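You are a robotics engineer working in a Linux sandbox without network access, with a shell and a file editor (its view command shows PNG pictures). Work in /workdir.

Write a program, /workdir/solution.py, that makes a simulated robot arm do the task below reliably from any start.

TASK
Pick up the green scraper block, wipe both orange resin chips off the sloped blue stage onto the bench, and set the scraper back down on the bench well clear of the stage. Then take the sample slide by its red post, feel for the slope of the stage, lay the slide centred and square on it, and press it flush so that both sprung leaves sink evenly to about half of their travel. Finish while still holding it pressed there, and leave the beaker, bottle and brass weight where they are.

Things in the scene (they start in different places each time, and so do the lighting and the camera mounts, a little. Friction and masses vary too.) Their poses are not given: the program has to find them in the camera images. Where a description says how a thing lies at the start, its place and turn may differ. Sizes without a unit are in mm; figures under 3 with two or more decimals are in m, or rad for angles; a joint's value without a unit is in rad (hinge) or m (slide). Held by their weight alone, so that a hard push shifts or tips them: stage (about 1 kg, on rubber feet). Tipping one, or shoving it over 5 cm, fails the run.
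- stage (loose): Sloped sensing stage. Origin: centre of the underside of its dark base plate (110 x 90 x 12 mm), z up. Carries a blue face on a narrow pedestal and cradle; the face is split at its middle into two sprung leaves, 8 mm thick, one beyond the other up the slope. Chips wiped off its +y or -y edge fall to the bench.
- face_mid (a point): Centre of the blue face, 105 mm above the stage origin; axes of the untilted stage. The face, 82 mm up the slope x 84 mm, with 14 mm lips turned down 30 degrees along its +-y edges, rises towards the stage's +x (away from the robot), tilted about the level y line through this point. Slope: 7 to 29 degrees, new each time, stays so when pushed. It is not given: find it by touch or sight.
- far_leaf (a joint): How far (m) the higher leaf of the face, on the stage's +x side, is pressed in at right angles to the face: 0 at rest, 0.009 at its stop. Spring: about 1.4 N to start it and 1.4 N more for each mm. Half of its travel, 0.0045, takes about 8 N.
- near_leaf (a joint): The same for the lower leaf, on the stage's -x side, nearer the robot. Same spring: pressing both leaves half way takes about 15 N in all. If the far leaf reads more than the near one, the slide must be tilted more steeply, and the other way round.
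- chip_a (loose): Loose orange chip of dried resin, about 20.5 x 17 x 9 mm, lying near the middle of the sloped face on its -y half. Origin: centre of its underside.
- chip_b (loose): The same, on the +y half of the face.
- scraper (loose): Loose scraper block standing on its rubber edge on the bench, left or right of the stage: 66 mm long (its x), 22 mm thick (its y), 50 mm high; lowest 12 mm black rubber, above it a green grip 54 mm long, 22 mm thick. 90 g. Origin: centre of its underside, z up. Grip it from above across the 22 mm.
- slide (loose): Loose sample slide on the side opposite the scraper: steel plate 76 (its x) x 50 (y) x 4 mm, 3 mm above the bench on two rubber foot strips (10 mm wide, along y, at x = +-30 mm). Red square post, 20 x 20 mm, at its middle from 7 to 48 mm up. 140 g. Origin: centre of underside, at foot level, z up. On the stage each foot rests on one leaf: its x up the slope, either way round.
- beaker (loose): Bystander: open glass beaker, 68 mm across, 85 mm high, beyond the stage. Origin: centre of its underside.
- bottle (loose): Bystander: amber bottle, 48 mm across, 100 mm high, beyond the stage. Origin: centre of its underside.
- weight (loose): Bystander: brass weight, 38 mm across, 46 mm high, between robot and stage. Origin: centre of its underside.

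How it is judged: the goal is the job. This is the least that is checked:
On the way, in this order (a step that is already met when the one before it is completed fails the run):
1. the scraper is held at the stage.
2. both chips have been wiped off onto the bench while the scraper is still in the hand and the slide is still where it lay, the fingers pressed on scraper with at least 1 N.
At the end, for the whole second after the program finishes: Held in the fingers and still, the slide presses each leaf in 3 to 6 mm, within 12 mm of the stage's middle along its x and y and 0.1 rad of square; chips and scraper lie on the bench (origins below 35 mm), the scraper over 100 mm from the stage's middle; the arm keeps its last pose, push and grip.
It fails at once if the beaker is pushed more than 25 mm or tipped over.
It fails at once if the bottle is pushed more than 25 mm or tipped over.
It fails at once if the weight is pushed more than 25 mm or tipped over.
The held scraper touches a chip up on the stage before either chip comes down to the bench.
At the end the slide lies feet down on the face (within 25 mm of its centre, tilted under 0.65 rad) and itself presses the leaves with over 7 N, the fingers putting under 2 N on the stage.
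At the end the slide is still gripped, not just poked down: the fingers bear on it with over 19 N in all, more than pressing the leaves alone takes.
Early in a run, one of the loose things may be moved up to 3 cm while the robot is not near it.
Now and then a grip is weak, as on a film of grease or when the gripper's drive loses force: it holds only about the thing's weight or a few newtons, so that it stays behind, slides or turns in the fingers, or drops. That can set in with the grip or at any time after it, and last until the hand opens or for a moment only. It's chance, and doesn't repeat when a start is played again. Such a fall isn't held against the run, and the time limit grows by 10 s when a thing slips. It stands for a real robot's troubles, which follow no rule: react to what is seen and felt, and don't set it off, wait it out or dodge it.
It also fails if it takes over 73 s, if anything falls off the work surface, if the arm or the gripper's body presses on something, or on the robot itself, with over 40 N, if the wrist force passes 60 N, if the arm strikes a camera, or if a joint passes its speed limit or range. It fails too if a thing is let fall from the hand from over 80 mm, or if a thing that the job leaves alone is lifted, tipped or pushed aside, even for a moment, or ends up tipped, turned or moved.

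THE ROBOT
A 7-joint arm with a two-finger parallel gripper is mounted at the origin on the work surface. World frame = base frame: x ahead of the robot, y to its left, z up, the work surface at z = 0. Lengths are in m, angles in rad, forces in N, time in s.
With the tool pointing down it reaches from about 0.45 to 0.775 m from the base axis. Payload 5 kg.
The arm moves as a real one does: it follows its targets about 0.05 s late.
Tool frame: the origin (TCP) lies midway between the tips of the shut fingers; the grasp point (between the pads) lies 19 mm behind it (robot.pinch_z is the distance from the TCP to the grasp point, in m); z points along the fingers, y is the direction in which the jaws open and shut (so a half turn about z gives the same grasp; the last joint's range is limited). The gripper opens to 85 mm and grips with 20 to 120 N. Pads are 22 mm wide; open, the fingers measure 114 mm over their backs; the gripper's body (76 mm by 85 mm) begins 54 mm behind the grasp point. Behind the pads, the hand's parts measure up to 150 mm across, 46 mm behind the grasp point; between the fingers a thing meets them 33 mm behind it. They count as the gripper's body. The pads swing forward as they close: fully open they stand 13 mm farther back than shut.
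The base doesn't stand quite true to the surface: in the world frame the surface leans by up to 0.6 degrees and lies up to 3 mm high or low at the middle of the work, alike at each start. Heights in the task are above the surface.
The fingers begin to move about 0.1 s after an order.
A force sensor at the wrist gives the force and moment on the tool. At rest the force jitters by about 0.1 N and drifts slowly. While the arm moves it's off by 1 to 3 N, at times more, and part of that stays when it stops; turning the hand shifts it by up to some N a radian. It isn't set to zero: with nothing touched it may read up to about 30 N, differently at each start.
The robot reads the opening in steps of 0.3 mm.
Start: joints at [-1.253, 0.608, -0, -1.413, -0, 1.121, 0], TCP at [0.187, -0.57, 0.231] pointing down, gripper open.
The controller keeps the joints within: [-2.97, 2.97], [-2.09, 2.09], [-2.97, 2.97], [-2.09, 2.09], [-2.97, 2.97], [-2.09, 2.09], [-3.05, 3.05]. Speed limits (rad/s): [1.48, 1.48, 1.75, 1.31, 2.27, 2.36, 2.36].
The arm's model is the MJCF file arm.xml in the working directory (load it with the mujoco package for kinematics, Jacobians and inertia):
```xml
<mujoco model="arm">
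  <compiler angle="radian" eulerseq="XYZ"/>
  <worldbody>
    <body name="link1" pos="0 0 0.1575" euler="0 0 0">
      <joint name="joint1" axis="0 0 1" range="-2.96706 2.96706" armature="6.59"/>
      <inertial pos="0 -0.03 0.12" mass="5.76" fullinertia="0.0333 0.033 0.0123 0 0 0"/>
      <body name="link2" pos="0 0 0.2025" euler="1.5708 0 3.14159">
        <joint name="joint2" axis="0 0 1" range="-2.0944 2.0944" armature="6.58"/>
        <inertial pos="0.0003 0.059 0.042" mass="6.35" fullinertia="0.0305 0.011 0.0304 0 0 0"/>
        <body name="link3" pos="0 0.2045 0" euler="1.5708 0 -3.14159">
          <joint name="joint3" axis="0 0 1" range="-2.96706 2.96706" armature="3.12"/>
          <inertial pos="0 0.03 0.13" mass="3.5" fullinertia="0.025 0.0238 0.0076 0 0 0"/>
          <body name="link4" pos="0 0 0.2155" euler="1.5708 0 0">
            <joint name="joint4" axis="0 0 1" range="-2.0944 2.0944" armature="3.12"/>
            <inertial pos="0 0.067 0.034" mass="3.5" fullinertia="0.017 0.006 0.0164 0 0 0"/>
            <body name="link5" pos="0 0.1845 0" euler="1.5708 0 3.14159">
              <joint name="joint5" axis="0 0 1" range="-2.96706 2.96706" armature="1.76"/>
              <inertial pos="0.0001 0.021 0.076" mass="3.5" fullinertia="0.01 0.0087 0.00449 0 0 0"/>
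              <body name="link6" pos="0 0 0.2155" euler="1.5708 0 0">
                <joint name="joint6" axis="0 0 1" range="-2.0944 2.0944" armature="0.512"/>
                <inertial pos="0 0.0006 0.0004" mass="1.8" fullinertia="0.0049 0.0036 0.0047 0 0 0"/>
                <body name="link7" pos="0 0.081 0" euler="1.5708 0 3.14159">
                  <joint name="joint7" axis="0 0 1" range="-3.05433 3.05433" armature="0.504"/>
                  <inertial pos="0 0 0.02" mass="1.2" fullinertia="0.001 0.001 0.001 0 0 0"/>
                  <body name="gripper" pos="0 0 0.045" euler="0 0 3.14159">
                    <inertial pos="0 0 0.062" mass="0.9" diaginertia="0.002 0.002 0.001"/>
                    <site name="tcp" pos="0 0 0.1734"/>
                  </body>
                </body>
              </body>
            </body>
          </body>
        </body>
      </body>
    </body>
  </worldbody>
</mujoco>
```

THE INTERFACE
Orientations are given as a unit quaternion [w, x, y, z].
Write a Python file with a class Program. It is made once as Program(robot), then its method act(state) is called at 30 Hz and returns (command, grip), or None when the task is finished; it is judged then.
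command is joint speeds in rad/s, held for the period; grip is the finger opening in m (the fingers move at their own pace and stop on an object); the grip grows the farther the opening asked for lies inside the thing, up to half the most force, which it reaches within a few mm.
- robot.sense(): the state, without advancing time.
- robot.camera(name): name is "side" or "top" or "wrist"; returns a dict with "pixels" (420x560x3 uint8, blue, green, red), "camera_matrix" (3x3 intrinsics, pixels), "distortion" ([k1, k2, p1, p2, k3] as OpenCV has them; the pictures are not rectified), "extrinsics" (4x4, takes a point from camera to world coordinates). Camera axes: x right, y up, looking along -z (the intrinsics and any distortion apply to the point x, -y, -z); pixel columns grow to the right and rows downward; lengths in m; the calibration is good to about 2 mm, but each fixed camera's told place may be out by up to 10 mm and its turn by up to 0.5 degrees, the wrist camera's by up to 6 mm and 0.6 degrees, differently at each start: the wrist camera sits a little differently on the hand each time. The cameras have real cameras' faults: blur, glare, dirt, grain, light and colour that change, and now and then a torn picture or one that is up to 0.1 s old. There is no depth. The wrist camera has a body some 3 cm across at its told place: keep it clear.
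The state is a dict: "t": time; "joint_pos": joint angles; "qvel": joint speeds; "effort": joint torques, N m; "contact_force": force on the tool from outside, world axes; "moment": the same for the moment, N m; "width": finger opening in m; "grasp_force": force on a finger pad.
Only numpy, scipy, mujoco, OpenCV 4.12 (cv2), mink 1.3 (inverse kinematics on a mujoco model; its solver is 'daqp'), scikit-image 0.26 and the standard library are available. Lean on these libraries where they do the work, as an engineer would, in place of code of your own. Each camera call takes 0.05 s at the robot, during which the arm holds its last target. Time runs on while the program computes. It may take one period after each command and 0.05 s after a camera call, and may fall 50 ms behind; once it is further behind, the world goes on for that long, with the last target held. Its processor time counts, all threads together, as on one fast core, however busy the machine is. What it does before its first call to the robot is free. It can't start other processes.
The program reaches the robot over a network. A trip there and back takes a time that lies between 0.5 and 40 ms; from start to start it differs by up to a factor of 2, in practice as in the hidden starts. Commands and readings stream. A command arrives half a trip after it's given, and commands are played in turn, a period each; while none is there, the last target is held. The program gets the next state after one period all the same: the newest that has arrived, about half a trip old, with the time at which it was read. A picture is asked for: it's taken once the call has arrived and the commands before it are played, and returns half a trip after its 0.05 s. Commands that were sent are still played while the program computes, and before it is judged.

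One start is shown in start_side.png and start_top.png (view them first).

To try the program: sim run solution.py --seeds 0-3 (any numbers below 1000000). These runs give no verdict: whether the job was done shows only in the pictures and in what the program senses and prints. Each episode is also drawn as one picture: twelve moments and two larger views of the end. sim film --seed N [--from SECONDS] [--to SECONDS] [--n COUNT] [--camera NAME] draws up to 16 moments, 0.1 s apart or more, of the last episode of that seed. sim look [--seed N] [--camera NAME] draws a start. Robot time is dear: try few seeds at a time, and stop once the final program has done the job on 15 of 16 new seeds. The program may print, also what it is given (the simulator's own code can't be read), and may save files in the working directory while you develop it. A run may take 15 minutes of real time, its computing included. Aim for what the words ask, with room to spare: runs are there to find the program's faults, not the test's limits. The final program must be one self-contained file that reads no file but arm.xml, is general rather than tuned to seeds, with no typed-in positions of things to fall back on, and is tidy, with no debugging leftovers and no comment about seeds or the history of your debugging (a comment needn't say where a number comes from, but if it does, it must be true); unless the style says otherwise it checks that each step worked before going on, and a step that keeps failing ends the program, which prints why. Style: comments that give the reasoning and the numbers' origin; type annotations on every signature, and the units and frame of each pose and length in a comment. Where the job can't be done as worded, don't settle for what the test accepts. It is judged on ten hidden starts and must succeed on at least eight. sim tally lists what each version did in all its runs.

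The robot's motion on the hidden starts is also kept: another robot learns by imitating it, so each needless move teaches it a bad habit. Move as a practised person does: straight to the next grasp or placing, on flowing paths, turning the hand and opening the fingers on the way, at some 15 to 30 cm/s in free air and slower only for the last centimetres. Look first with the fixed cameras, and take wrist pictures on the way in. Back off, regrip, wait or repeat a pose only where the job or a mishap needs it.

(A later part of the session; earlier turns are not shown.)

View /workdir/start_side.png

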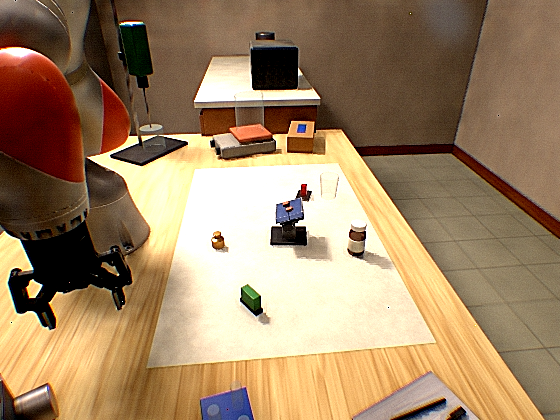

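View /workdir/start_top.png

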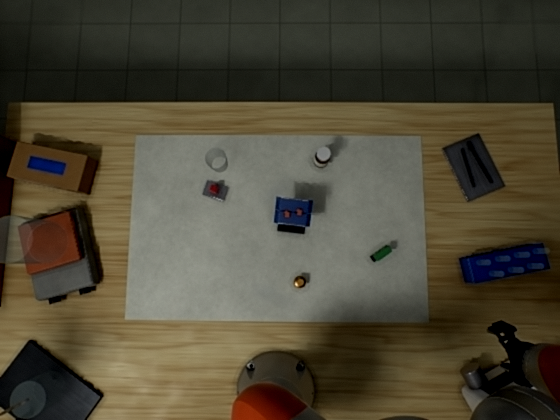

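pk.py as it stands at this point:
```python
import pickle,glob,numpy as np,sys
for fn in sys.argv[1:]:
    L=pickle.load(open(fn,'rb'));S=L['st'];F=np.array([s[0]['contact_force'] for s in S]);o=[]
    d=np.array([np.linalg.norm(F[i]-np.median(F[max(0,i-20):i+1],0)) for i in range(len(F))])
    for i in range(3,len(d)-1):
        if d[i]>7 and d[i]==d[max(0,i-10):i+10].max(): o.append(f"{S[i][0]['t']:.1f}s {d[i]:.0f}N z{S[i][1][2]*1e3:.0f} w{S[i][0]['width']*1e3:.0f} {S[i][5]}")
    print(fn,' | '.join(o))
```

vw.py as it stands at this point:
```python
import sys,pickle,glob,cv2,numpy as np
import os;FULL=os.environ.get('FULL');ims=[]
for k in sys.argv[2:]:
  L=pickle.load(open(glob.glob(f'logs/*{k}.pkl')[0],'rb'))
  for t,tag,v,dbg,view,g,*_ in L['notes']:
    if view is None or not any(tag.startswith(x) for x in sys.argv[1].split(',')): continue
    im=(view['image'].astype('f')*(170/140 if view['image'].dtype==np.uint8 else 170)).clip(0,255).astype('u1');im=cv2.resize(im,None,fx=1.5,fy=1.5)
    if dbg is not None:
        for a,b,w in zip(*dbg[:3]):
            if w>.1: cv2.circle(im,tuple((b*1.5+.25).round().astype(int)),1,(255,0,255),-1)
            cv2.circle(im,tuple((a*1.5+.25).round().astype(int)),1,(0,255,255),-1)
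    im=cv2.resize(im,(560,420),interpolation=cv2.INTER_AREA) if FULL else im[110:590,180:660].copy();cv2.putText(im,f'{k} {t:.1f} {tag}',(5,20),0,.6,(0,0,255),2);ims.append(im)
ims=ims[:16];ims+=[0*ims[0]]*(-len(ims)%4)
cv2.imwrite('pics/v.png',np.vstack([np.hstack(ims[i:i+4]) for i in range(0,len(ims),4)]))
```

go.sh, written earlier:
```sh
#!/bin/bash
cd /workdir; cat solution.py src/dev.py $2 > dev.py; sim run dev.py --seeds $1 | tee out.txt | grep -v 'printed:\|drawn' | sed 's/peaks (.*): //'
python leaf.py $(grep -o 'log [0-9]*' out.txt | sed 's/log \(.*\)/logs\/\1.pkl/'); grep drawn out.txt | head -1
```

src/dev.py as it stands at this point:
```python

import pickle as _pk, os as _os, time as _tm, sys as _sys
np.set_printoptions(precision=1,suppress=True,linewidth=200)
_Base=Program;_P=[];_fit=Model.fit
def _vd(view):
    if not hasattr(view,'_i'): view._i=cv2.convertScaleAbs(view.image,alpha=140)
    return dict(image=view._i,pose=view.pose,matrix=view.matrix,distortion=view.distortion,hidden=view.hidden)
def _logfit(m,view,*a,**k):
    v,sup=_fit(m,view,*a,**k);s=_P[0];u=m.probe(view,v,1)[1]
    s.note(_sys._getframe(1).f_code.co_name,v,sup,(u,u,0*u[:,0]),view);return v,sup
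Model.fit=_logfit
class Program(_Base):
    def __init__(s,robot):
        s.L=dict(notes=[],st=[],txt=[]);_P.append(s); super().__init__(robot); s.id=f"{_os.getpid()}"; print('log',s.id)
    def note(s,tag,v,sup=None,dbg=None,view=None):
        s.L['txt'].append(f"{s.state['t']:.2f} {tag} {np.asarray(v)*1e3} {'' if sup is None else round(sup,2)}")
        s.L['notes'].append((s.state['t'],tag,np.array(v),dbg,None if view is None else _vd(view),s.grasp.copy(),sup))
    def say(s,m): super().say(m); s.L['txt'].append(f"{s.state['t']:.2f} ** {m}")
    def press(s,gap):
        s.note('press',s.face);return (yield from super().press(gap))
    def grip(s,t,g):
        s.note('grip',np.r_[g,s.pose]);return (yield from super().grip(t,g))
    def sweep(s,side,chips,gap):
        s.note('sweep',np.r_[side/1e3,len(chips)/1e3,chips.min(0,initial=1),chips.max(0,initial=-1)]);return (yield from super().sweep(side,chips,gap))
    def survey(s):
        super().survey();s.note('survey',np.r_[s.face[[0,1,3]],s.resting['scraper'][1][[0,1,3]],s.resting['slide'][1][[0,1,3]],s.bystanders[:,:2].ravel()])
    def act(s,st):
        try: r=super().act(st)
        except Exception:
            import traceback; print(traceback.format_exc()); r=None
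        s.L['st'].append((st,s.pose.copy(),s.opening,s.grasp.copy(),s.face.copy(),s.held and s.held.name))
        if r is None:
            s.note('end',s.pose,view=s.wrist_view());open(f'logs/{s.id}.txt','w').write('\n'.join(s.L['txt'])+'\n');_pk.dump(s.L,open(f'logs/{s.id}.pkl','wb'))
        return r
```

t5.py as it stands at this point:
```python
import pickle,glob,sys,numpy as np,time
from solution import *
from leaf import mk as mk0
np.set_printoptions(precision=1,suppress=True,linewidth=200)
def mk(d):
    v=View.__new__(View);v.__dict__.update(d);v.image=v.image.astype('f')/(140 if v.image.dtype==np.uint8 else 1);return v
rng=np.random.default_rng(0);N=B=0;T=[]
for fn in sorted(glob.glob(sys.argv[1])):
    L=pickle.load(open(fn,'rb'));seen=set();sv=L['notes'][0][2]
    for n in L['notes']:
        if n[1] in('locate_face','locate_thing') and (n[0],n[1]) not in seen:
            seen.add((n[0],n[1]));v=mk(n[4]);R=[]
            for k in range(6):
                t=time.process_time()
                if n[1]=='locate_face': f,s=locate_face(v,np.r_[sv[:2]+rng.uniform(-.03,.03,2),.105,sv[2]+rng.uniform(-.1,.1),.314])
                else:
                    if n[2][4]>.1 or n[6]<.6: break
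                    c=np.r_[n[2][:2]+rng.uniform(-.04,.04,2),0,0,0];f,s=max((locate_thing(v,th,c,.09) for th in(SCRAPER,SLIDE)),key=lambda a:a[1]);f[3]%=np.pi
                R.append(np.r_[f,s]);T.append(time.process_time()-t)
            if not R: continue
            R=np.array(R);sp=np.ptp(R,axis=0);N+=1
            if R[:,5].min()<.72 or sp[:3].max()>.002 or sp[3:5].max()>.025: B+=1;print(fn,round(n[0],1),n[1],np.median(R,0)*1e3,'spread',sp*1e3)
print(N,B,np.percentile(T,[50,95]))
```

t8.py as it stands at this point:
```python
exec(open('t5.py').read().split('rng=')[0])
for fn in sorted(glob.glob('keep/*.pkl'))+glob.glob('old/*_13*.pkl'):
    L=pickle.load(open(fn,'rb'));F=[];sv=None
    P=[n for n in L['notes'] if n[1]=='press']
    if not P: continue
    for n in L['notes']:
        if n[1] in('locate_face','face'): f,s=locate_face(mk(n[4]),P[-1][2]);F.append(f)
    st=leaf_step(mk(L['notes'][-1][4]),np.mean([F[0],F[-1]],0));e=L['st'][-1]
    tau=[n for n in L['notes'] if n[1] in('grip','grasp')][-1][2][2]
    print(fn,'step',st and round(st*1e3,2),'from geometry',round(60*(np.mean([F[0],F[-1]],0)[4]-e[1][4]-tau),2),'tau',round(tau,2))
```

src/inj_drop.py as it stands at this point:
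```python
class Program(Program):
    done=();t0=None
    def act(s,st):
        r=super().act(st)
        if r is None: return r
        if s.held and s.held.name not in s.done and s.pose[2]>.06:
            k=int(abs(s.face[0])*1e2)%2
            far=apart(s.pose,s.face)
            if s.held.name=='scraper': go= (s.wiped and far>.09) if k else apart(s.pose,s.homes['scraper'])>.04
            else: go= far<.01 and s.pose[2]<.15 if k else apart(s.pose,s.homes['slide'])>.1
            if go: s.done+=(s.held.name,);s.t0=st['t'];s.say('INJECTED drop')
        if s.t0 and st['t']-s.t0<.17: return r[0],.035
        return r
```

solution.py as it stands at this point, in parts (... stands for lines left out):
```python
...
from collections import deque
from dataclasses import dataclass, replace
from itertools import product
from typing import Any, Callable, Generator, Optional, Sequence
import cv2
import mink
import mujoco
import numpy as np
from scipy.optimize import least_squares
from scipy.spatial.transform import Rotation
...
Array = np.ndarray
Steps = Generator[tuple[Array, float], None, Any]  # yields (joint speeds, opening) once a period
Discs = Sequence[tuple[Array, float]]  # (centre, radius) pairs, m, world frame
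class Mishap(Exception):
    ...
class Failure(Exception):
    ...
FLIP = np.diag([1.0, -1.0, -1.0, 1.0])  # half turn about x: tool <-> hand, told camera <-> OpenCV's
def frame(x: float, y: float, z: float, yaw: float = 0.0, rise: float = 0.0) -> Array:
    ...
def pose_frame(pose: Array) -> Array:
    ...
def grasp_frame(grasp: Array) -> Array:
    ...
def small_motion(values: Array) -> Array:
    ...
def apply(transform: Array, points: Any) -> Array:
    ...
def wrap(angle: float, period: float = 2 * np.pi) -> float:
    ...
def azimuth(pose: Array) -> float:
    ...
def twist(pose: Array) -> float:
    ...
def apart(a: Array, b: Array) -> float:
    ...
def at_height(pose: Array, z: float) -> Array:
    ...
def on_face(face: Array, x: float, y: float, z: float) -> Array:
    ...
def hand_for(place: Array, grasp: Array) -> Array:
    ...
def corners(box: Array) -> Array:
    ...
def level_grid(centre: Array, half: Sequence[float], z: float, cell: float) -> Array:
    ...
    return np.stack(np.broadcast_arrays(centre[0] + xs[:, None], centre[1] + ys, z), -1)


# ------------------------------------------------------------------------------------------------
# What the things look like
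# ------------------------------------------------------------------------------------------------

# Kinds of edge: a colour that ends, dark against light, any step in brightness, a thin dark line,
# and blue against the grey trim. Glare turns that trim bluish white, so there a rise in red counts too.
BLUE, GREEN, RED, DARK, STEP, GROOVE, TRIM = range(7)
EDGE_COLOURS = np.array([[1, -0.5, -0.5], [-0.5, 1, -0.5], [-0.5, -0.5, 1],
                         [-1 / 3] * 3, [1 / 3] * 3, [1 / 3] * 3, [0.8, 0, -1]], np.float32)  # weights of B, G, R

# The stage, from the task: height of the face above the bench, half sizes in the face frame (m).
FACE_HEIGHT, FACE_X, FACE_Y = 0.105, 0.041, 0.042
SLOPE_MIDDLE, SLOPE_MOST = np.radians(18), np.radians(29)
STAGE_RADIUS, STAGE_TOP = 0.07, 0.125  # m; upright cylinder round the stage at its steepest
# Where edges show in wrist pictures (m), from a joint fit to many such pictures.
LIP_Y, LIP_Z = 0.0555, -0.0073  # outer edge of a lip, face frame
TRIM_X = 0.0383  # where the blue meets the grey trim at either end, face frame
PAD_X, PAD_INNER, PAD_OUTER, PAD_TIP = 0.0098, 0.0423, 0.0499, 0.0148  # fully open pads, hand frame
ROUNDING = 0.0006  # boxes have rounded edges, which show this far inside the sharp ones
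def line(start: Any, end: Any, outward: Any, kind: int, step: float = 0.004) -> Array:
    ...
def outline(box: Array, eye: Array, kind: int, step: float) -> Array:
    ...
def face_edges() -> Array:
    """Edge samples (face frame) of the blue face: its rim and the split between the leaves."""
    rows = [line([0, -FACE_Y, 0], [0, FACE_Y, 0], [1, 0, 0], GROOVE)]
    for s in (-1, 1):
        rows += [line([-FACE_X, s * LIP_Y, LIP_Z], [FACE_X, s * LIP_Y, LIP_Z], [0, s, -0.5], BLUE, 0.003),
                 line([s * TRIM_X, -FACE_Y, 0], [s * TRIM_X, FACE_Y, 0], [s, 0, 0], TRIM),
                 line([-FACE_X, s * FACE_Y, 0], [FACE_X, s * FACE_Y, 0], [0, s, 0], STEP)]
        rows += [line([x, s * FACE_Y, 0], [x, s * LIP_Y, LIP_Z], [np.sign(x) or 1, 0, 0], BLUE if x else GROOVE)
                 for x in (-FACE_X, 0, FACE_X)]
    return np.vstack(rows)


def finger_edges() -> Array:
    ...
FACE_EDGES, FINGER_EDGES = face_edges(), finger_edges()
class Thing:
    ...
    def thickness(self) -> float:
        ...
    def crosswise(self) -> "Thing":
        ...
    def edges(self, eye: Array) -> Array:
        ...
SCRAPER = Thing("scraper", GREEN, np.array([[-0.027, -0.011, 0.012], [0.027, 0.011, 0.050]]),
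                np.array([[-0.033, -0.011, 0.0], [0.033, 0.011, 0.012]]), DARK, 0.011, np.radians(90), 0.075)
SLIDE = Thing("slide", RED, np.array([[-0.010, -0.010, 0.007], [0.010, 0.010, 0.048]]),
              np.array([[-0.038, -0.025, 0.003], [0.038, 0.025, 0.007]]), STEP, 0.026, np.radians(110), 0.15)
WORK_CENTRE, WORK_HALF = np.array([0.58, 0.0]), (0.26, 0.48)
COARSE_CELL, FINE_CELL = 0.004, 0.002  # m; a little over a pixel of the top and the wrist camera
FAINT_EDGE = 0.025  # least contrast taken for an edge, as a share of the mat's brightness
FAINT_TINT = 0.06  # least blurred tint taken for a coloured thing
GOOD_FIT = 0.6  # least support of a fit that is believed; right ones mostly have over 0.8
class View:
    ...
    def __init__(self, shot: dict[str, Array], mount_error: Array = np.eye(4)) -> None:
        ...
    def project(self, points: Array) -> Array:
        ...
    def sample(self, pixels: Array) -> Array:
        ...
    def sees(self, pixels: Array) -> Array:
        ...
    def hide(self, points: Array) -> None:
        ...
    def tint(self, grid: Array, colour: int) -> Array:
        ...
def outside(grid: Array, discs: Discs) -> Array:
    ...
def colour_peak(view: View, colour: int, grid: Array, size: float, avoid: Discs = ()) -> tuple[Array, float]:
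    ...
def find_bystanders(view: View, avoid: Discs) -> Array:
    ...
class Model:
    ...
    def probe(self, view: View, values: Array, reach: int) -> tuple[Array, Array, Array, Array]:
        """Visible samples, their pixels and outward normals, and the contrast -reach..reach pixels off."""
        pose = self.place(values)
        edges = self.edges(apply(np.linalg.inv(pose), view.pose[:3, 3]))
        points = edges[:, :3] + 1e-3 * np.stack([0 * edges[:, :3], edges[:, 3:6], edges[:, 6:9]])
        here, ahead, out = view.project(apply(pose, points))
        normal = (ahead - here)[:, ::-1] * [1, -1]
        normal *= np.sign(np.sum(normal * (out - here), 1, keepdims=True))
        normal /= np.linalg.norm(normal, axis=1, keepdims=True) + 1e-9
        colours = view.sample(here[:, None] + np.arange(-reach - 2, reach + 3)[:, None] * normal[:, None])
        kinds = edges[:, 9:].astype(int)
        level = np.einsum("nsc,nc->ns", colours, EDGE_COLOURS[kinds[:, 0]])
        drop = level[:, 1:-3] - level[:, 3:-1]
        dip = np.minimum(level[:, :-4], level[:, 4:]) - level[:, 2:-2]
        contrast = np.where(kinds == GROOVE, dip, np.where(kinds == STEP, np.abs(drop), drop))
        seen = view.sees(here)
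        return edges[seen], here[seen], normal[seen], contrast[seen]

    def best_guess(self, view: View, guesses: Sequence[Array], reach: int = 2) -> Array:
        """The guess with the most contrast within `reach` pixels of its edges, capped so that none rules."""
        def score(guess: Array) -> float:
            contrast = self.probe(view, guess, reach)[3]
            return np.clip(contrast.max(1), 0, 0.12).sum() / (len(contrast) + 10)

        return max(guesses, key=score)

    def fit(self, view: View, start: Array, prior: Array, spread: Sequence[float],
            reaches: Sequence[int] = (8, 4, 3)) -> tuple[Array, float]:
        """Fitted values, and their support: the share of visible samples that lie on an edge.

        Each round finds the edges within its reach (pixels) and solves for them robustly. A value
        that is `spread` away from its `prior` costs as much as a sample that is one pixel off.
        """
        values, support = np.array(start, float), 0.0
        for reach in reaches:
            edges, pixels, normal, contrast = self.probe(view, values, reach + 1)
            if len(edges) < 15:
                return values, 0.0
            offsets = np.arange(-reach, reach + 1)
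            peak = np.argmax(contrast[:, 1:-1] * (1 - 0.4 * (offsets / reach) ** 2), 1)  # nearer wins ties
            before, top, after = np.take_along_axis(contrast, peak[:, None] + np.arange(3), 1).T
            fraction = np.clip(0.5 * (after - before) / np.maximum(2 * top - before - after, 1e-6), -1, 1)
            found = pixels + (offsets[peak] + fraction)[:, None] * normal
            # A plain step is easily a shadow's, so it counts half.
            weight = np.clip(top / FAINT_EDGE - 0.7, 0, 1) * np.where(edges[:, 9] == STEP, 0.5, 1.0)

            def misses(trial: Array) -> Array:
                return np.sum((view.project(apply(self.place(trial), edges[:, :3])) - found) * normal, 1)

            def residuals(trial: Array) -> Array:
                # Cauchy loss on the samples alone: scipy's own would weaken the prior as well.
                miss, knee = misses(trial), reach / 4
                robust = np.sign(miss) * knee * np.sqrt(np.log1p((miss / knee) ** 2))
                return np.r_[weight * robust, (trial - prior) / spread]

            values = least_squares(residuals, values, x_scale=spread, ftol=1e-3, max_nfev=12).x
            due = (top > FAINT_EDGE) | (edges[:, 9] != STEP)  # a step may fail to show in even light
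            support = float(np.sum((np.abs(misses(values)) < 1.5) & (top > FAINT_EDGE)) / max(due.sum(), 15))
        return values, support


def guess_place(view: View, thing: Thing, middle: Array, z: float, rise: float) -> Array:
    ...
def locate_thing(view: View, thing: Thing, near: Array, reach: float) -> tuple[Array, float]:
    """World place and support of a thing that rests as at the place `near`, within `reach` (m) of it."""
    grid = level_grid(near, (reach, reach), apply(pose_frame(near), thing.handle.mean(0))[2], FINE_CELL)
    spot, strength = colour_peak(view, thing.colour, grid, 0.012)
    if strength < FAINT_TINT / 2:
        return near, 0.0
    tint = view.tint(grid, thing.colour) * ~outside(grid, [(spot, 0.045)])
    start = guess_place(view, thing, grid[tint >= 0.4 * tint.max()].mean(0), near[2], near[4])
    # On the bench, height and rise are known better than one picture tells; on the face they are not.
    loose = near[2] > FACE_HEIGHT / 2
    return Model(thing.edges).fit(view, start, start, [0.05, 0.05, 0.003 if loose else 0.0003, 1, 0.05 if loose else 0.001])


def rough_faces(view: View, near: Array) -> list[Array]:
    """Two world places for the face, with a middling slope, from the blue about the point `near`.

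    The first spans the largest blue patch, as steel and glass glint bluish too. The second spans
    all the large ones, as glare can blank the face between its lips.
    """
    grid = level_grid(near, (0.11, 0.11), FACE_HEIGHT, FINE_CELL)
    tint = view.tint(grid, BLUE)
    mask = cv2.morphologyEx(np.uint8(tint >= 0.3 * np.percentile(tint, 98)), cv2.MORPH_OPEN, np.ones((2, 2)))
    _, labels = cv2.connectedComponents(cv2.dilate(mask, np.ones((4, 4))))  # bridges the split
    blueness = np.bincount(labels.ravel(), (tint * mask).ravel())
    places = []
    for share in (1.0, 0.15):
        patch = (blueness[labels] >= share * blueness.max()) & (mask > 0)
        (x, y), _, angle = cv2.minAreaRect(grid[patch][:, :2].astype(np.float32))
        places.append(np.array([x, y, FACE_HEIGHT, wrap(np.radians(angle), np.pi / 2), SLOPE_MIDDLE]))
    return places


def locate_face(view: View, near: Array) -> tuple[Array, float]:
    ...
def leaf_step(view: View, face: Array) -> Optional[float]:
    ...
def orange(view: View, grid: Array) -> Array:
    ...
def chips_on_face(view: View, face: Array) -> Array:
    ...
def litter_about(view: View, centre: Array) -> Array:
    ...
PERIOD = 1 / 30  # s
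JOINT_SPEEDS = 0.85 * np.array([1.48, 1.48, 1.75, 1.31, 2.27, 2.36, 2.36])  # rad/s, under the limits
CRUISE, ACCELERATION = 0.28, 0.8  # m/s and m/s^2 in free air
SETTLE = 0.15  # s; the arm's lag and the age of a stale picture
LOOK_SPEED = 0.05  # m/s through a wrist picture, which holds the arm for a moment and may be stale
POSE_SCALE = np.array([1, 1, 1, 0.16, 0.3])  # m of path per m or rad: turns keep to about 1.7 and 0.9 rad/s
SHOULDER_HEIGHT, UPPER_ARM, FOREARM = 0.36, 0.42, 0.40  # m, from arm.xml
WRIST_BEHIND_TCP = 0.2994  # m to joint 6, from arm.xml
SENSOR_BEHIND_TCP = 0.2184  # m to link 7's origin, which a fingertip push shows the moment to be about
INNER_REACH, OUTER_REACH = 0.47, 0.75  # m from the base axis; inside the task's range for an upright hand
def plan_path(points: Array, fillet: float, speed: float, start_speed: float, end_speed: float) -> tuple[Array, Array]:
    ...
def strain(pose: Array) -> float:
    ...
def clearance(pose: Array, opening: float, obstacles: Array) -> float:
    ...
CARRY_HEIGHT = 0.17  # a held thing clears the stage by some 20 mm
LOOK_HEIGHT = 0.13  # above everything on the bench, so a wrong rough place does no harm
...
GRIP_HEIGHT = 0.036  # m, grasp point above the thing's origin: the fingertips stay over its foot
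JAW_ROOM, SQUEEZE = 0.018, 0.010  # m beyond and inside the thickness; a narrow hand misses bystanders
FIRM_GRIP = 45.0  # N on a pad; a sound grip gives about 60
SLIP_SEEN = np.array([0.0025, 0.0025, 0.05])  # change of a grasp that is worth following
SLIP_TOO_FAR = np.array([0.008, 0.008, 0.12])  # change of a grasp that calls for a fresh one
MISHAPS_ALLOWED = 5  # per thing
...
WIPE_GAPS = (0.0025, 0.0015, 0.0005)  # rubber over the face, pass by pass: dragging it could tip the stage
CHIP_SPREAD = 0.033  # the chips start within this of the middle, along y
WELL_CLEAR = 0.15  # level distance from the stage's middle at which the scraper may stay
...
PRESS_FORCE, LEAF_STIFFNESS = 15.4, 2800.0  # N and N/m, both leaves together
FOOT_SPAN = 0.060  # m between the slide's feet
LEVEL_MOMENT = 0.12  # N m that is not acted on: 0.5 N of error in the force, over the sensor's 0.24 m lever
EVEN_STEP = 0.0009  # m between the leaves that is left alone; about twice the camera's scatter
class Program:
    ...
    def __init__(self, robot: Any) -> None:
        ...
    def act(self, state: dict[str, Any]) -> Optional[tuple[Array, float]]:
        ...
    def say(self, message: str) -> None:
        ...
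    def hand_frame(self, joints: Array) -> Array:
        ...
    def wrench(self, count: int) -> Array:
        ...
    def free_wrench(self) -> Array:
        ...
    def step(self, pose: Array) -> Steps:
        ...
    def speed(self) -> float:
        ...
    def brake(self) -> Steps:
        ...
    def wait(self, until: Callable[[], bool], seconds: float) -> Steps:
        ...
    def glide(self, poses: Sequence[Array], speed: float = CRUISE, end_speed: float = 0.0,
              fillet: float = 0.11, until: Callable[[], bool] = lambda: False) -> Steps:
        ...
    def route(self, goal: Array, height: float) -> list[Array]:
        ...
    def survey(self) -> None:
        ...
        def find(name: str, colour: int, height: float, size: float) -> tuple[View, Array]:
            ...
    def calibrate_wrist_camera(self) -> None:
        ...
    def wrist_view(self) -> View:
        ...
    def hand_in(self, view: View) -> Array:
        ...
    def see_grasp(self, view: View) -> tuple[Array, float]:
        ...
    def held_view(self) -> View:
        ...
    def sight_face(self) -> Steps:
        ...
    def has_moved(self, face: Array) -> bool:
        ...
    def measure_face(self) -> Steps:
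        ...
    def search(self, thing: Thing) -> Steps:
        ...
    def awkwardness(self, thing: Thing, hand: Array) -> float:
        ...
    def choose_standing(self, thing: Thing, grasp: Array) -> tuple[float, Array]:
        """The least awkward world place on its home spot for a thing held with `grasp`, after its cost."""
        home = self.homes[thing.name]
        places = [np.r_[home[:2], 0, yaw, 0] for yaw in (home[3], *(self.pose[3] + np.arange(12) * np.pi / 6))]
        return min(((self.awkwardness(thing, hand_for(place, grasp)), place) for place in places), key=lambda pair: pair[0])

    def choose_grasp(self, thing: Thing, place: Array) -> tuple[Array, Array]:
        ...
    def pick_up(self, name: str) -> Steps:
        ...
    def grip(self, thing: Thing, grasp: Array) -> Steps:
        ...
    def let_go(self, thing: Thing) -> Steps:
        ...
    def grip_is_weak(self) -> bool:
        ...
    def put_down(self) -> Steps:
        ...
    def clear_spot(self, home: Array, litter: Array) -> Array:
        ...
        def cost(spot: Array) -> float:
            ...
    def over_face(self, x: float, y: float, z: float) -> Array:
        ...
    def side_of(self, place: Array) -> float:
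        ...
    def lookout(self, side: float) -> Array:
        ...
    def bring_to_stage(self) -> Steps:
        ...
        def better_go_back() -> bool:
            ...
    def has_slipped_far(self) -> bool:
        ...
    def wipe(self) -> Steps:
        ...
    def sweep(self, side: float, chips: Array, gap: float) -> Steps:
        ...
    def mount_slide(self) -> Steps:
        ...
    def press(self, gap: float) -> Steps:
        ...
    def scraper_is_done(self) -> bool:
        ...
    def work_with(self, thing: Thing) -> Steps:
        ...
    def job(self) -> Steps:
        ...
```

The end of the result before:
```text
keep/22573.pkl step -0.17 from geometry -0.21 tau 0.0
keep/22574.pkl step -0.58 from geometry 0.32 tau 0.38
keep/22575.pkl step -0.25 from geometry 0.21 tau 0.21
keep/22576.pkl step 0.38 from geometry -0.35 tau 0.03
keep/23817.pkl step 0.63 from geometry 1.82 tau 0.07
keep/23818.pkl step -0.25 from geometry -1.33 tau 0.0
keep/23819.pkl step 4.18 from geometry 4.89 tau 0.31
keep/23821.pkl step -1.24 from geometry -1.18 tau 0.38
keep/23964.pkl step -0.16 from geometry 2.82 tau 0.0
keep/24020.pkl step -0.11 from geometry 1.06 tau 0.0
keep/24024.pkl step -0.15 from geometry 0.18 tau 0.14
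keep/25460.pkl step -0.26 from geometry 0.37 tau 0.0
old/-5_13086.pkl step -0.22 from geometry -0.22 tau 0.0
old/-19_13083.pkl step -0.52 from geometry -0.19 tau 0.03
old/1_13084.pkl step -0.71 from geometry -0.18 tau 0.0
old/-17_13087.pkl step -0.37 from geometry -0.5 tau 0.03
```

```bash
cd /workdir; python - <<'E'
s=open('src/dev.py').read()
s=s.replace("Model.fit=_logfit","Model.fit=_logfit\n_ls=leaf_step\ndef leaf_step(v,f):\n    r=_ls(v,f);print('   step',r and round(r*1e3,2));return r")
open('src/dev.py','w').write(s)
E
sed -i 's/^python leaf.py.*; grep drawn/grep drawn/' go.sh; rm logs/*; ./go.sh 17,23,25,26 src/inj_slope.py; python pk.py logs/*.pkl; cat solution.py | sed -n '/^class Program/,$p' | awk 'length>120' 
```

```text
seed 17: ran (20.48 s)
  {'wrist_N': 14.13, 'joint_speed': 0.47}
    log 28931
      7.4 s: the face is bare
    seen slope 11.8 inject -1
       step -1.95
       step -0.39
     19.1 s: the slide is pressed with 15.4 N, the leaves 0.4 mm apart
seed 23: ran (21.17 s)
  {'wrist_N': 13.77, 'joint_speed': 0.83}
    log 28930
      8.7 s: the face is bare
    seen slope 21.6 inject -1
       step -0.15
     19.8 s: the slide is pressed with 15.1 N, the leaves 0.1 mm apart
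seed 25: ran (21.47 s)
  {'wrist_N': 14.92, 'joint_speed': 0.69}
    log 28934
      8.8 s: the face is bare
    seen slope 8.9 inject 1
       step 0.88
     20.1 s: the slide is pressed with 15.0 N, the leaves 0.9 mm apart
seed 26: ran (31.31 s)
  {'wrist_N': 14.65, 'joint_speed': 0.44}
    log 28933
      4.0 s: the scraper is not where it was seen
     11.3 s: the face is bare
     18.9 s: the grip on the slide has gone weak
     19.0 s: the slide has slipped out of the fingers
     21.7 s: the grip on the slide has gone weak
    seen slope 24.8 inject -1
       step -1.02
       step 0.05
     29.9 s: the slide is pressed with 15.5 N, the leaves 0.1 mm apart
4 run
seed 17 drawn, picture: /workdir/pics/film_60_17.png
logs/28930.pkl 18.9s 9N z117 w19 slide
logs/28931.pkl 17.2s 8N z119 w19 slide
logs/28933.pkl 6.7s 7N z18 w22 None | 18.5s 8N z17 w20 None | 21.3s 12N z17 w20 None | 24.8s 11N z17 w20 None | 28.4s 8N z117 w19 slide
logs/28934.pkl 4.6s 11N z18 w22 None | 14.9s 10N z17 w20 None | 19.1s 7N z119 w19 slide
            start = model.best_guess(view, [np.r_[(pivot + apply(frame(x, 0, z, 0, turn), origin))[::2], self.grasp[2] + turn]
        return 200 * (strain(hand) + strain(at_height(hand, CARRY_HEIGHT)) + crowding) + abs(twist(hand) - twist(self.pose))
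        return min(((self.awkwardness(thing, hand_for(place, grasp)), place) for place in places), key=lambda pair: pair[0])
            return self.grip_is_weak() and (self.held.name == SCRAPER.name or apart(self.pose, home) < apart(self.pose, look))
            yield from self.glide([self.over_face(0, side * 0.07, gap), self.lookout(side)], speed=0.2, end_speed=LOOK_SPEED)
        yield from self.glide([self.over_face(x, start, 0.05), self.over_face(x, start, 0.015)], end_speed=0.1, fillet=0.05)
```

```bash
cd /workdir; head -14 logs/28933.txt; sed -n '/gone weak/,$p' logs/28933.txt | head -20; FULL=1 python vw.py locate_thing 28933; sim look --seed 26 --camera top
```

View /workdir/pics/v.png

```text
0.00 survey [ 591.8  -67.8   99.7  388.   324.  2600.   408.  -340.   130.   748.  -160.   684.   208.   684.   -80. ] 
0.00 calibrate_wrist_camera [ 1.2  5.4 -1.8  0.6  0.   2.1] 0.97
4.03 locate_thing [ 346.3  332.2    0.  2694.4    0. ] 0.56
4.03 locate_thing [ 346.   332.4    0.  2691.1    0. ] 0.57
4.03 locate_thing [ 346.   332.3    0.  2692.9    0. ] 0.57
4.03 ** the scraper is not where it was seen
4.96 locate_thing [ 363.2  324.7    0.1 2712.4   -0. ] 0.79
4.96 locate_thing [ 357.   355.5   11.  1291.  1570.8] 0.27
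5.61 locate_thing [ 363.   324.2    0.1 5854.4    0. ] 0.87
6.42 grip [   6.3  -16.8  174.5  360.   325.5   17.7 -428.8 -174.5] 
8.82 see_grasp [  7.4 -15.5 195.3] 1.0
8.82 see_grasp [  6.9 -15.8 174.5] 1.0
8.82 locate_face [609.9 -72.1 106.  129.5 418.5] 0.53
8.82 locate_face [608.1 -72.3 105.5 140.3 434.2] 0.89
18.87 ** the grip on the slide has gone weak
19.00 ** the slide has slipped out of the fingers
19.83 locate_thing [ 418.8 -347.5    0.    37.7   -0.1] 0.99
19.83 locate_thing [ 383.5 -351.1   26.  3249.1 1919.9] 0.53
20.28 locate_thing [ 419.  -347.9    0.    42.7   -0.2] 0.95
21.10 grip [   2.5  -17.2   69.8  417.7 -347.9   17.4   42.7  -70. ] 
21.73 ** the grip on the slide has gone weak
22.27 see_grasp [  3.7 -14.1  15.2] 0.88
22.27 see_grasp [  2.8 -17.3  69.8] 0.6
23.09 put_down [ 420.  -347.     0.5   28.7  -21.2] 0.85
23.81 locate_thing [ 420.2 -346.3    0.    13.7   -0.1] 0.97
24.60 grip [   2.5  -17.2   69.8  418.9 -346.3   17.4   13.7  -69.9] 
26.53 see_grasp [  3.5 -14.1  15.3] 0.95
26.53 see_grasp [  3.1 -16.7  69.8] 0.85
26.53 locate_face [609.2 -72.2 106.5 143.2 432.1] 0.93
27.35 press [608.7 -72.2 106.  141.7 363.2] 
29.28 leaf_step [-0.7  5. ] 0.94
29.28 leaf_step [-0.3  6. ] 1.0
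29.91 leaf_step [-0.6  5.4] 0.93
29.91 leaf_step [-0.1  5.3] 0.96
picture: /workdir/pics/look_5.png
```

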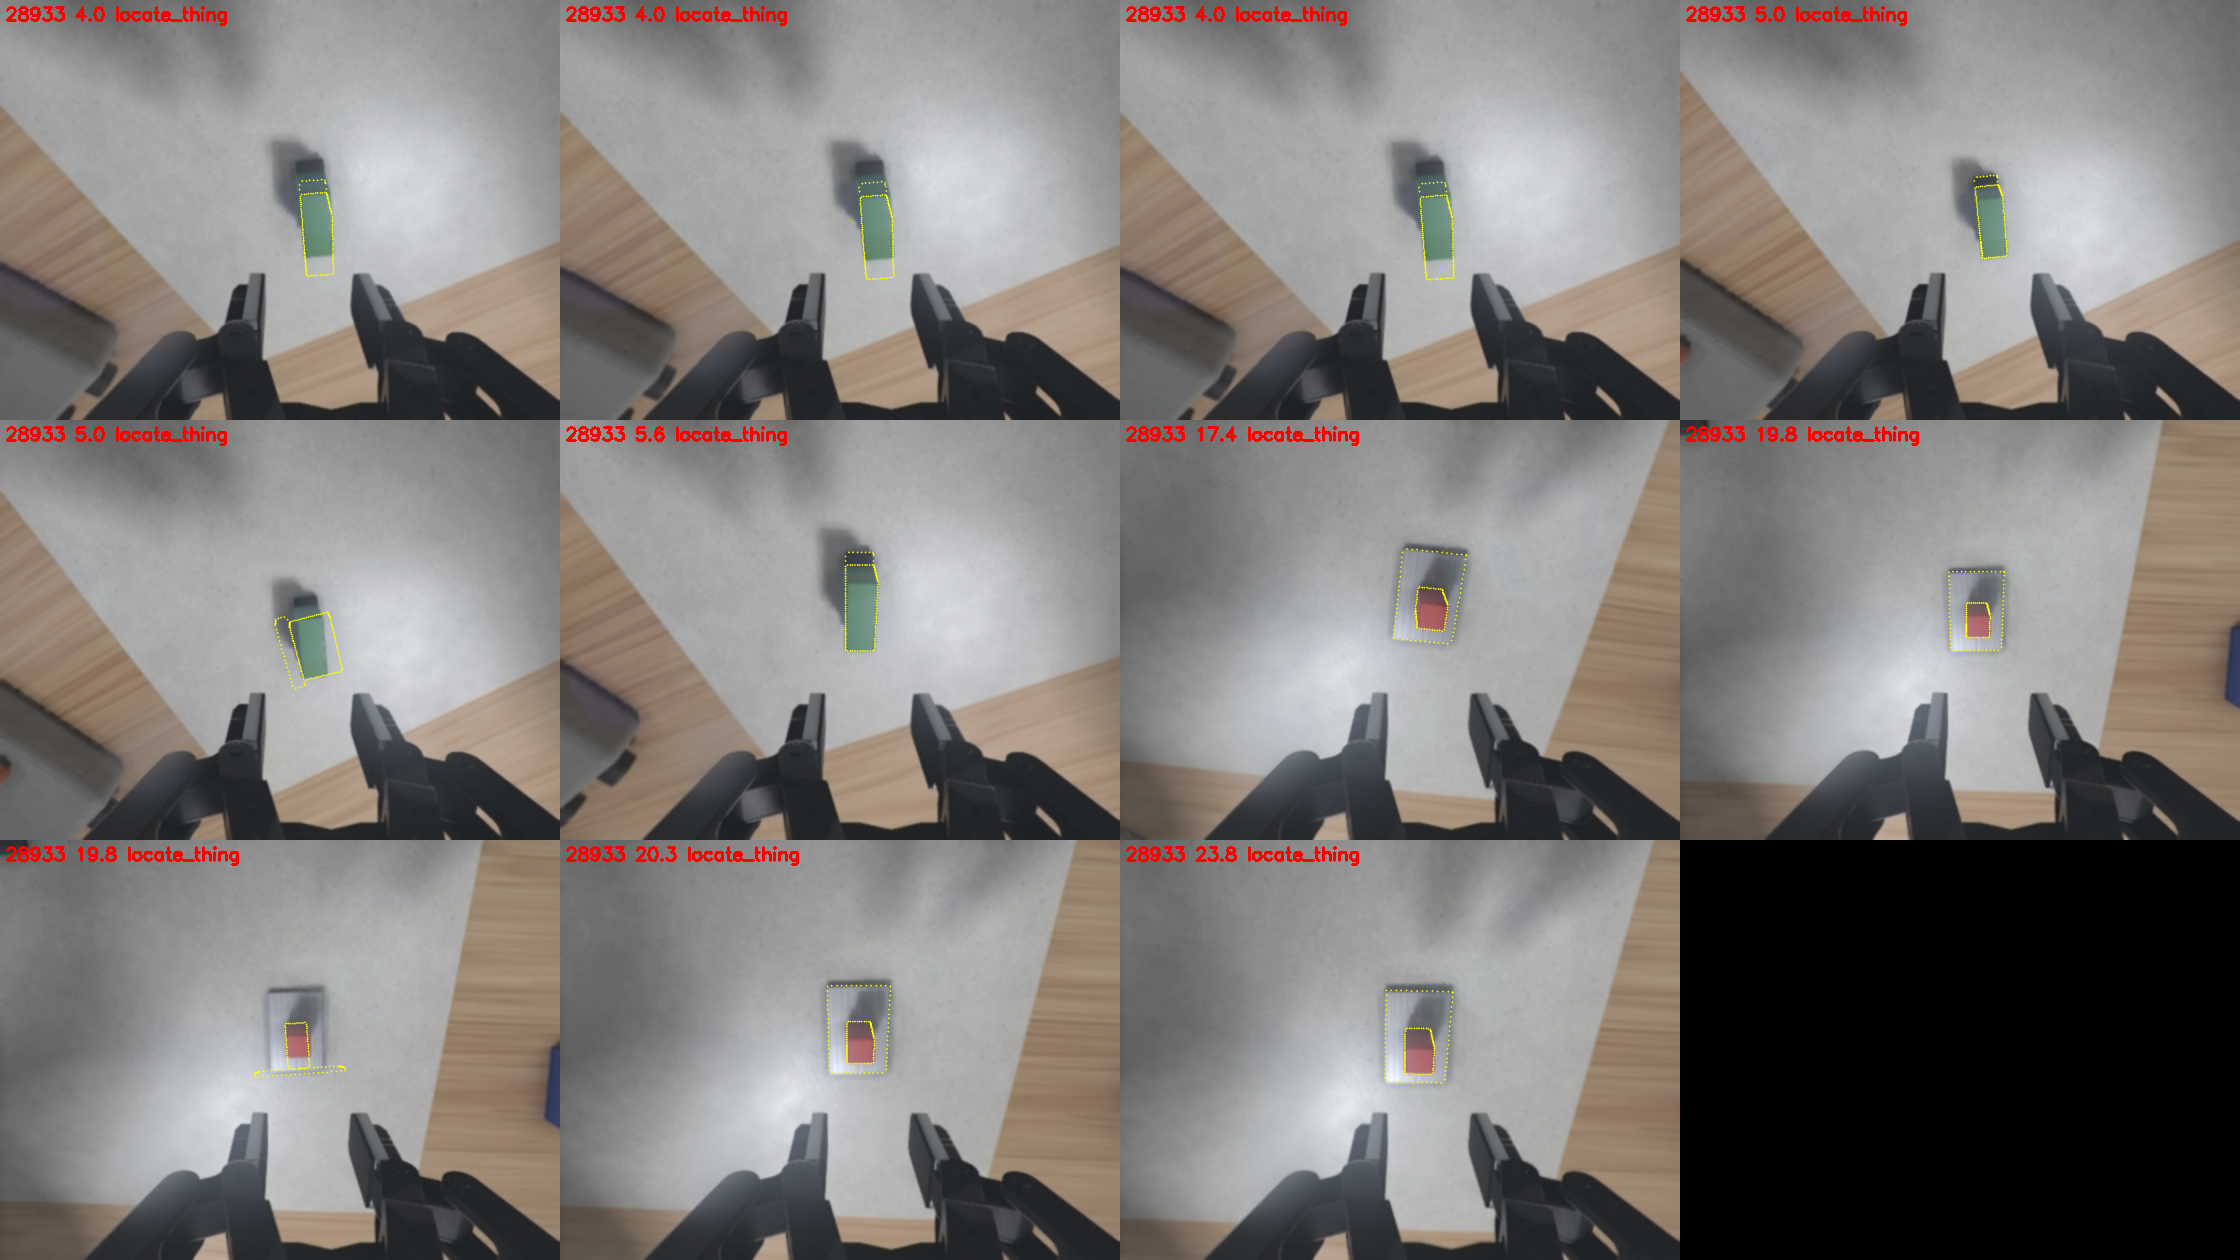

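```bash
cd /workdir; cp logs/*.pkl keep/; python - <<'E'
s=open('solution.py').read()
def rep(a,b):
    global s
    assert s.count(a)==1,a
    s=s.replace(a,b)
a=s.index("    start = guess_place(view, thing, grid[tint");b=s.index("def rough_faces")
s=s[:a]+'''    patch, eye = grid[tint >= 0.4 * tint.max()].mean(0), view.pose[:3, 3]
    # On the bench, height and rise are known better than one picture tells; on the face they are not.
    spread = [0.05, 0.05, 0.003, 1, 0.05] if near[2] > FACE_HEIGHT / 2 else [0.05, 0.05, 0.0003, 1, 0.001]
    # The coloured patch is the whole handle or, where haze greys its shaded sides, only its top.
    best = near, 0.0
    for height in (patch[2], apply(pose_frame(near), corners(thing.handle))[:, 2].max()):
        if best[1] < 0.9:
            middle = eye + (patch - eye) * (eye[2] - height) / (eye[2] - patch[2])
            start = guess_place(view, thing, middle, near[2], near[4])
            best = max(best, Model(thing.edges).fit(view, start, start, spread), key=lambda fit: fit[1])
    return best


'''+s[b:]
open('solution.py','w').write(s)
s=open('t5.py').read().replace("n[6]<.6","n[6]<.55").replace("rng.uniform(-.04,.04,2)","rng.uniform(-.03,.03,2)");open('t5.py','w').write(s)
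E
python t5.py 'keep/*.pkl'; cat > t9.py <<'E'
exec(open('t5.py').read().split('rng=')[0])
np.set_printoptions(precision=2);M=Model(SLIDE.edges);sp=[.05,.05,.0003,1,.001]
V=[]
for fn in sorted(glob.glob('keep/*.pkl')):
    L=pickle.load(open(fn,'rb'));V+=[(mk(n[4]),np.r_[n[2][:2],0,0,0]) for n in L['notes'] if n[1]=='locate_thing' and n[2][4]<.1]
for k,fn in enumerate(sorted(glob.glob('e/*.pkl'))):
    d=pickle.load(open(fn,'rb'));V+=[(View(p),np.r_[d['out']['r'],0,0,0]) for p in d['pics'] if p['tag']=='r']
for v,c in V:
    f,s=locate_thing(v,SLIDE,c,.09)
    if s<.5: continue
    g=f+[0,0,0,np.pi/2,0];g2,s2=M.fit(v,g,g,sp)
    sc=lambda g:(lambda c:np.clip(c.max(1),0,.12).sum()/(len(c)+10))(M.probe(v,g,2)[3])
    print(np.array([s,s2,sc(f)/sc(g2)]),end=' ')
E
python t9.py
```

```text
keep/21276.pkl 8.1 locate_face [ 604.4  -23.6  104.8 -104.4  214.7  685.1] spread [0.  0.  0.  0.5 0.3 5.5]
keep/23819.pkl 14.1 locate_thing [ 537.9 -278.4   -0.  2063.4    0.1  726.6] spread [ 0.   0.   0.   4.3  0.  14.4]
keep/23821.pkl 7.4 locate_face [ 604.2  -23.8  105.3 -103.   210.5  806.6] spread [ 0.6  0.1  2.2  5.5  8.6 55.2]
keep/28930.pkl 14.0 locate_thing [ 537.8 -278.4   -0.  2066.4    0.1  730.2] spread [ 0.   0.   0.   3.4  0.  21.6]
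98 4 [0.  0.1]
[0.75 0.96 1.47] [0.9  0.85 1.21] [0.96 0.94 1.49] [0.86 0.98 1.56] [0.94 0.99 1.56] [0.88 0.99 1.56] [0.97 0.92 1.81] [0.83 0.92 1.39] [0.73 0.85 1.56] [0.87 0.88 1.62] [0.99 0.95 1.59] [0.81 0.95 1.47] [0.89 0.9  1.54] [1.   0.87 1.61] [0.72 0.84 1.56] [0.87 0.88 1.62] [0.9  0.93 1.58] [0.99 0.98 1.62] [0.96 0.96 1.68] [0.96 0.94 1.68] [0.86 0.92 1.4 ] [0.81 1.   1.64] [0.83 0.98 1.54] [0.9  0.98 1.49] [0.8  0.94 1.47] [0.9  0.88 1.6 ] [0.98 0.99 1.64] [0.77 0.87 1.5 ] [0.66 0.92 1.52] [0.83 0.98 1.53] [0.85 0.89 1.43] [0.83 0.72 1.6 ] [0.91 1.   1.57] [0.9  0.73 1.74] [0.78 0.72 1.7 ] [0.74 0.92 1.55] [0.66 0.98 1.49]
```

```bash
cd /workdir; python - <<'E'
s=open('solution.py').read()
def rep(a,b):
    global s
    assert s.count(a)==1,a
    s=s.replace(a,b)
a=s.index("# Kinds of edge");b=s.index("# The stage, from")
s=s[:a]+'''# Kinds of edge: a colour that ends, dark against light, a step in brightness either way, such a step
# that shows only in some lights, a thin dark line, and blue against the face's grey trim.
BLUE, GREEN, RED, DARK, STEP, FOLD, GROOVE, TRIM = range(8)
# Weights of blue, green and red for each. Glare turns the trim bluish white, so a rise in red counts there.
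EDGE_COLOURS = np.array([[1, -0.5, -0.5], [-0.5, 1, -0.5], [-0.5, -0.5, 1], [-1 / 3] * 3,
                         [1 / 3] * 3, [1 / 3] * 3, [1 / 3] * 3, [0.8, 0, -1]], np.float32)

'''+s[b:]
rep("[0, s, 0], STEP)]","[0, s, 0], FOLD)]")
rep("its rim and the split between the leaves","its rim, the lips' folds and the split between the leaves")
rep("np.where(kinds == STEP, np.abs(drop), drop)","np.where((kinds == STEP) | (kinds == FOLD), np.abs(drop), drop)")
rep("np.where(edges[:, 9] == STEP, 0.5, 1.0)","np.where(np.isin(edges[:, 9], (STEP, FOLD)), 0.5, 1.0)")
rep("(edges[:, 9] != STEP)  # a step may fail to show in even light","(edges[:, 9] != FOLD)")
rep('''    return best


def rough_faces''','''    return best


def rough_faces''')
open('solution.py','w').write(s)
E
python t9.py;  python t5.py 'keep/*.pkl'
```

```text
[0.75 0.58 1.47] [0.85 0.7  1.21] [0.95 0.6  1.49] [0.86 0.61 1.56] [0.94 0.6  1.56] [0.88 0.59 1.56] [0.97 0.58 1.81] [0.83 0.6  1.39] [0.73 0.51 1.56] [0.87 0.58 1.62] [0.99 0.6  1.59] [0.81 0.64 1.47] [0.86 0.63 1.54] [1.   0.56 1.61] [0.72 0.52 1.56] [0.87 0.58 1.62] [0.9  0.6  1.58] [0.99 0.67 1.62] [0.96 0.61 1.68] [0.96 0.63 1.68] [0.86 0.6  1.4 ] [0.81 0.59 1.64] [0.83 0.59 1.54] [0.9  0.59 1.49] [0.8  0.59 1.47] [0.89 0.57 1.6 ] [0.98 0.6  1.64] [0.77 0.56 1.5 ] [0.66 0.62 1.52] [0.83 0.57 1.53] [0.85 0.59 1.43] [0.83 0.49 1.6 ] [0.91 0.59 1.57] [0.9  0.49 1.74] [0.78 0.49 1.7 ] [0.74 0.56 1.55] [0.66 0.58 1.49] keep/21276.pkl 8.1 locate_face [ 604.4  -23.6  104.8 -104.4  214.7  685.1] spread [0.  0.  0.  0.5 0.3 5.5]
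keep/23819.pkl 14.1 locate_thing [ 537.9 -278.4   -0.  2063.4    0.1  726.6] spread [ 0.   0.   0.   4.3  0.  14.4]
keep/23821.pkl 7.4 locate_face [ 604.2  -23.8  105.3 -103.   210.5  806.6] spread [ 0.6  0.1  2.2  5.5  8.6 55.2]
keep/28930.pkl 14.0 locate_thing [ 537.8 -278.4   -0.  2066.4    0.1  730.2] spread [ 0.   0.   0.   3.4  0.  21.6]
98 4 [0.  0.1]
```

```bash
cd /workdir; python - <<'E'
s=open('solution.py').read()
def rep(a,b):
    global s
    assert s.count(a)==1,a
    s=s.replace(a,b)
a=s.index("    def best_guess");b=s.index("    def fit(")
s=s[:a]+'''    def score(self, view: View, values: Array, reach: int = 2) -> float:
        """Mean contrast within `reach` pixels of the edges, capped so that no strong edge rules."""
        contrast = self.probe(view, values, reach)[3]
        return np.clip(contrast.max(1), 0, 0.12).sum() / (len(contrast) + 10)

    def best_guess(self, view: View, guesses: Sequence[Array], reach: int = 2) -> Array:
        """The guess at the values that scores highest."""
        return max(guesses, key=lambda guess: self.score(view, guess, reach))

'''+s[b:]
a=s.index("    best = near, 0.0\n");b=s.index("def rough_faces")
s=s[:a]+'''    model, fits = Model(thing.edges), []
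    for height in (patch[2], apply(pose_frame(near), corners(thing.handle))[:, 2].max()):
        middle = eye + (patch - eye) * (eye[2] - height) / (eye[2] - patch[2])
        start = guess_place(view, thing, middle, near[2], near[4])
        fits.append(model.fit(view, start, start, spread))
        if fits[-1][1] > 0.9:
            break
    return max(fits, key=lambda fit: model.score(view, fit[0]))


'''+s[b:]
rep('''            start = model.best_guess(view, [np.r_[(pivot + apply(frame(x, 0, z, 0, turn), origin))[::2], self.grasp[2] + turn]
                                            for x, z, turn in moves])
''','''            guesses = [np.r_[(pivot + apply(frame(x, 0, z, 0, turn), origin))[::2], self.grasp[2] + turn]
                       for x, z, turn in moves]
            start = model.best_guess(view, guesses)
''')
rep('''        return 200 * (strain(hand) + strain(at_height(hand, CARRY_HEIGHT)) + crowding) + abs(twist(hand) - twist(self.pose))
''','''        trouble = strain(hand) + strain(at_height(hand, CARRY_HEIGHT)) + crowding
        return 200 * trouble + abs(twist(hand) - twist(self.pose))
''')
rep('''        return min(((self.awkwardness(thing, hand_for(place, grasp)), place) for place in places), key=lambda pair: pair[0])
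''','''        costs = [self.awkwardness(thing, hand_for(place, grasp)) for place in places]
        return min(costs), places[np.argmin(costs)]
''')
rep('''"""The least awkward world place on its home spot for a thing held with `grasp`, after its cost."""''','''"""Cost and world place of the least awkward way to stand a thing, held with `grasp`, on its spot."""''')
rep('''            return self.grip_is_weak() and (self.held.name == SCRAPER.name or apart(self.pose, home) < apart(self.pose, look))
''','''            nearly_there = self.held.name == SLIDE.name and apart(self.pose, look) < apart(self.pose, home)
            return self.grip_is_weak() and not nearly_there
''')
rep('''self.lookout(side)], speed=0.2, end_speed=LOOK_SPEED)''','''self.lookout(side)],
                                  speed=0.2, end_speed=LOOK_SPEED)''')
rep('''self.over_face(x, start, 0.015)], end_speed=0.1, fillet=0.05)''','''self.over_face(x, start, 0.015)],
                              end_speed=0.1, fillet=0.05)''')
open('solution.py','w').write(s)
E
awk 'length>120{print FILENAME": "FNR": "length}' solution.py
cat > src/inj_face.py <<'E'
class Program(Program):
    done=();t0=None
    def act(s,st):
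        r=super().act(st)
        if r is None: return r
        if s.held and s.held.name not in s.done:
            p=apply(np.linalg.inv(pose_frame(s.face)),(pose_frame(s.pose)@grasp_frame(s.grasp))[:3,3])
            go=(abs(p[1])<.04 and p[2]<.004 and int(s.face[0]*100)%2) if s.held.name=='scraper' else abs(p[1])<.02 and p[2]<.03 and p[2]>0
            if go: s.done+=(s.held.name,);s.t0=st['t'];s.say('INJECTED drop');s.n=s.held
        if s.t0 and st['t']-s.t0<.25: return r[0],.035
        if s.t0:
            s.t0=None
            if s.held: s.held=None;return s.steps.throw(Mishap('INJECTED loss'))
        return r
E
rm logs/*; ./go.sh 26-29 src/inj_face.py; python pk.py logs/*.pkl
```

```text
seed 26: ran (25.72 s, 0.3 s of it while the program computed)
  {'wrist_N': 14.97, 'joint_speed': 0.64}
    log 1778
      9.8 s: the face is bare
     19.2 s: INJECTED drop
     19.5 s: INJECTED loss
       step -0.64
     24.3 s: the slide is pressed with 15.2 N, the leaves 0.6 mm apart
seed 27: ran (26.49 s, 0.38 s of it while the program computed)
  {'wrist_N': 13.65, 'joint_speed': 0.77}
    log 1779
      6.0 s: INJECTED drop
      6.2 s: INJECTED loss
     11.5 s: the face is bare
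     19.7 s: the slide has moved 4 mm and turned 0.00 rad in the fingers
     20.3 s: INJECTED drop
     20.5 s: INJECTED loss
       step -0.72
     25.1 s: the slide is pressed with 15.3 N, the leaves 0.7 mm apart
seed 28: ran (28.14 s, 0.41 s of it while the program computed)
  {'wrist_N': 14.53, 'joint_speed': 0.66}
    log 1781
      8.1 s: INJECTED drop
      8.3 s: INJECTED loss
     13.4 s: the face is bare
     21.6 s: the slide has moved 5 mm and turned -0.00 rad in the fingers
     22.1 s: INJECTED drop
     22.4 s: INJECTED loss
       step 0.37
     26.7 s: the slide is pressed with 15.2 N, the leaves 0.4 mm apart
seed 29: ran (25.57 s, 0.18 s of it while the program computed)
  {'wrist_N': 14.21, 'joint_speed': 0.68}
    log 1782
     10.5 s: the face is bare
     19.5 s: INJECTED drop
     19.8 s: INJECTED loss
       step -0.64
     24.2 s: the slide is pressed with 15.2 N, the leaves 0.6 mm apart
4 run
seed 26 drawn, picture: /workdir/pics/film_64_26.png
logs/1778.pkl 5.1s 11N z18 w22 None | 16.9s 7N z17 w20 None | 23.3s 8N z121 w19 slide
logs/1779.pkl 24.2s 10N z115 w19 slide
logs/1781.pkl 25.8s 10N z121 w19 slide
logs/1782.pkl 5.6s 10N z18 w22 None | 23.4s 10N z119 w19 slide
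```

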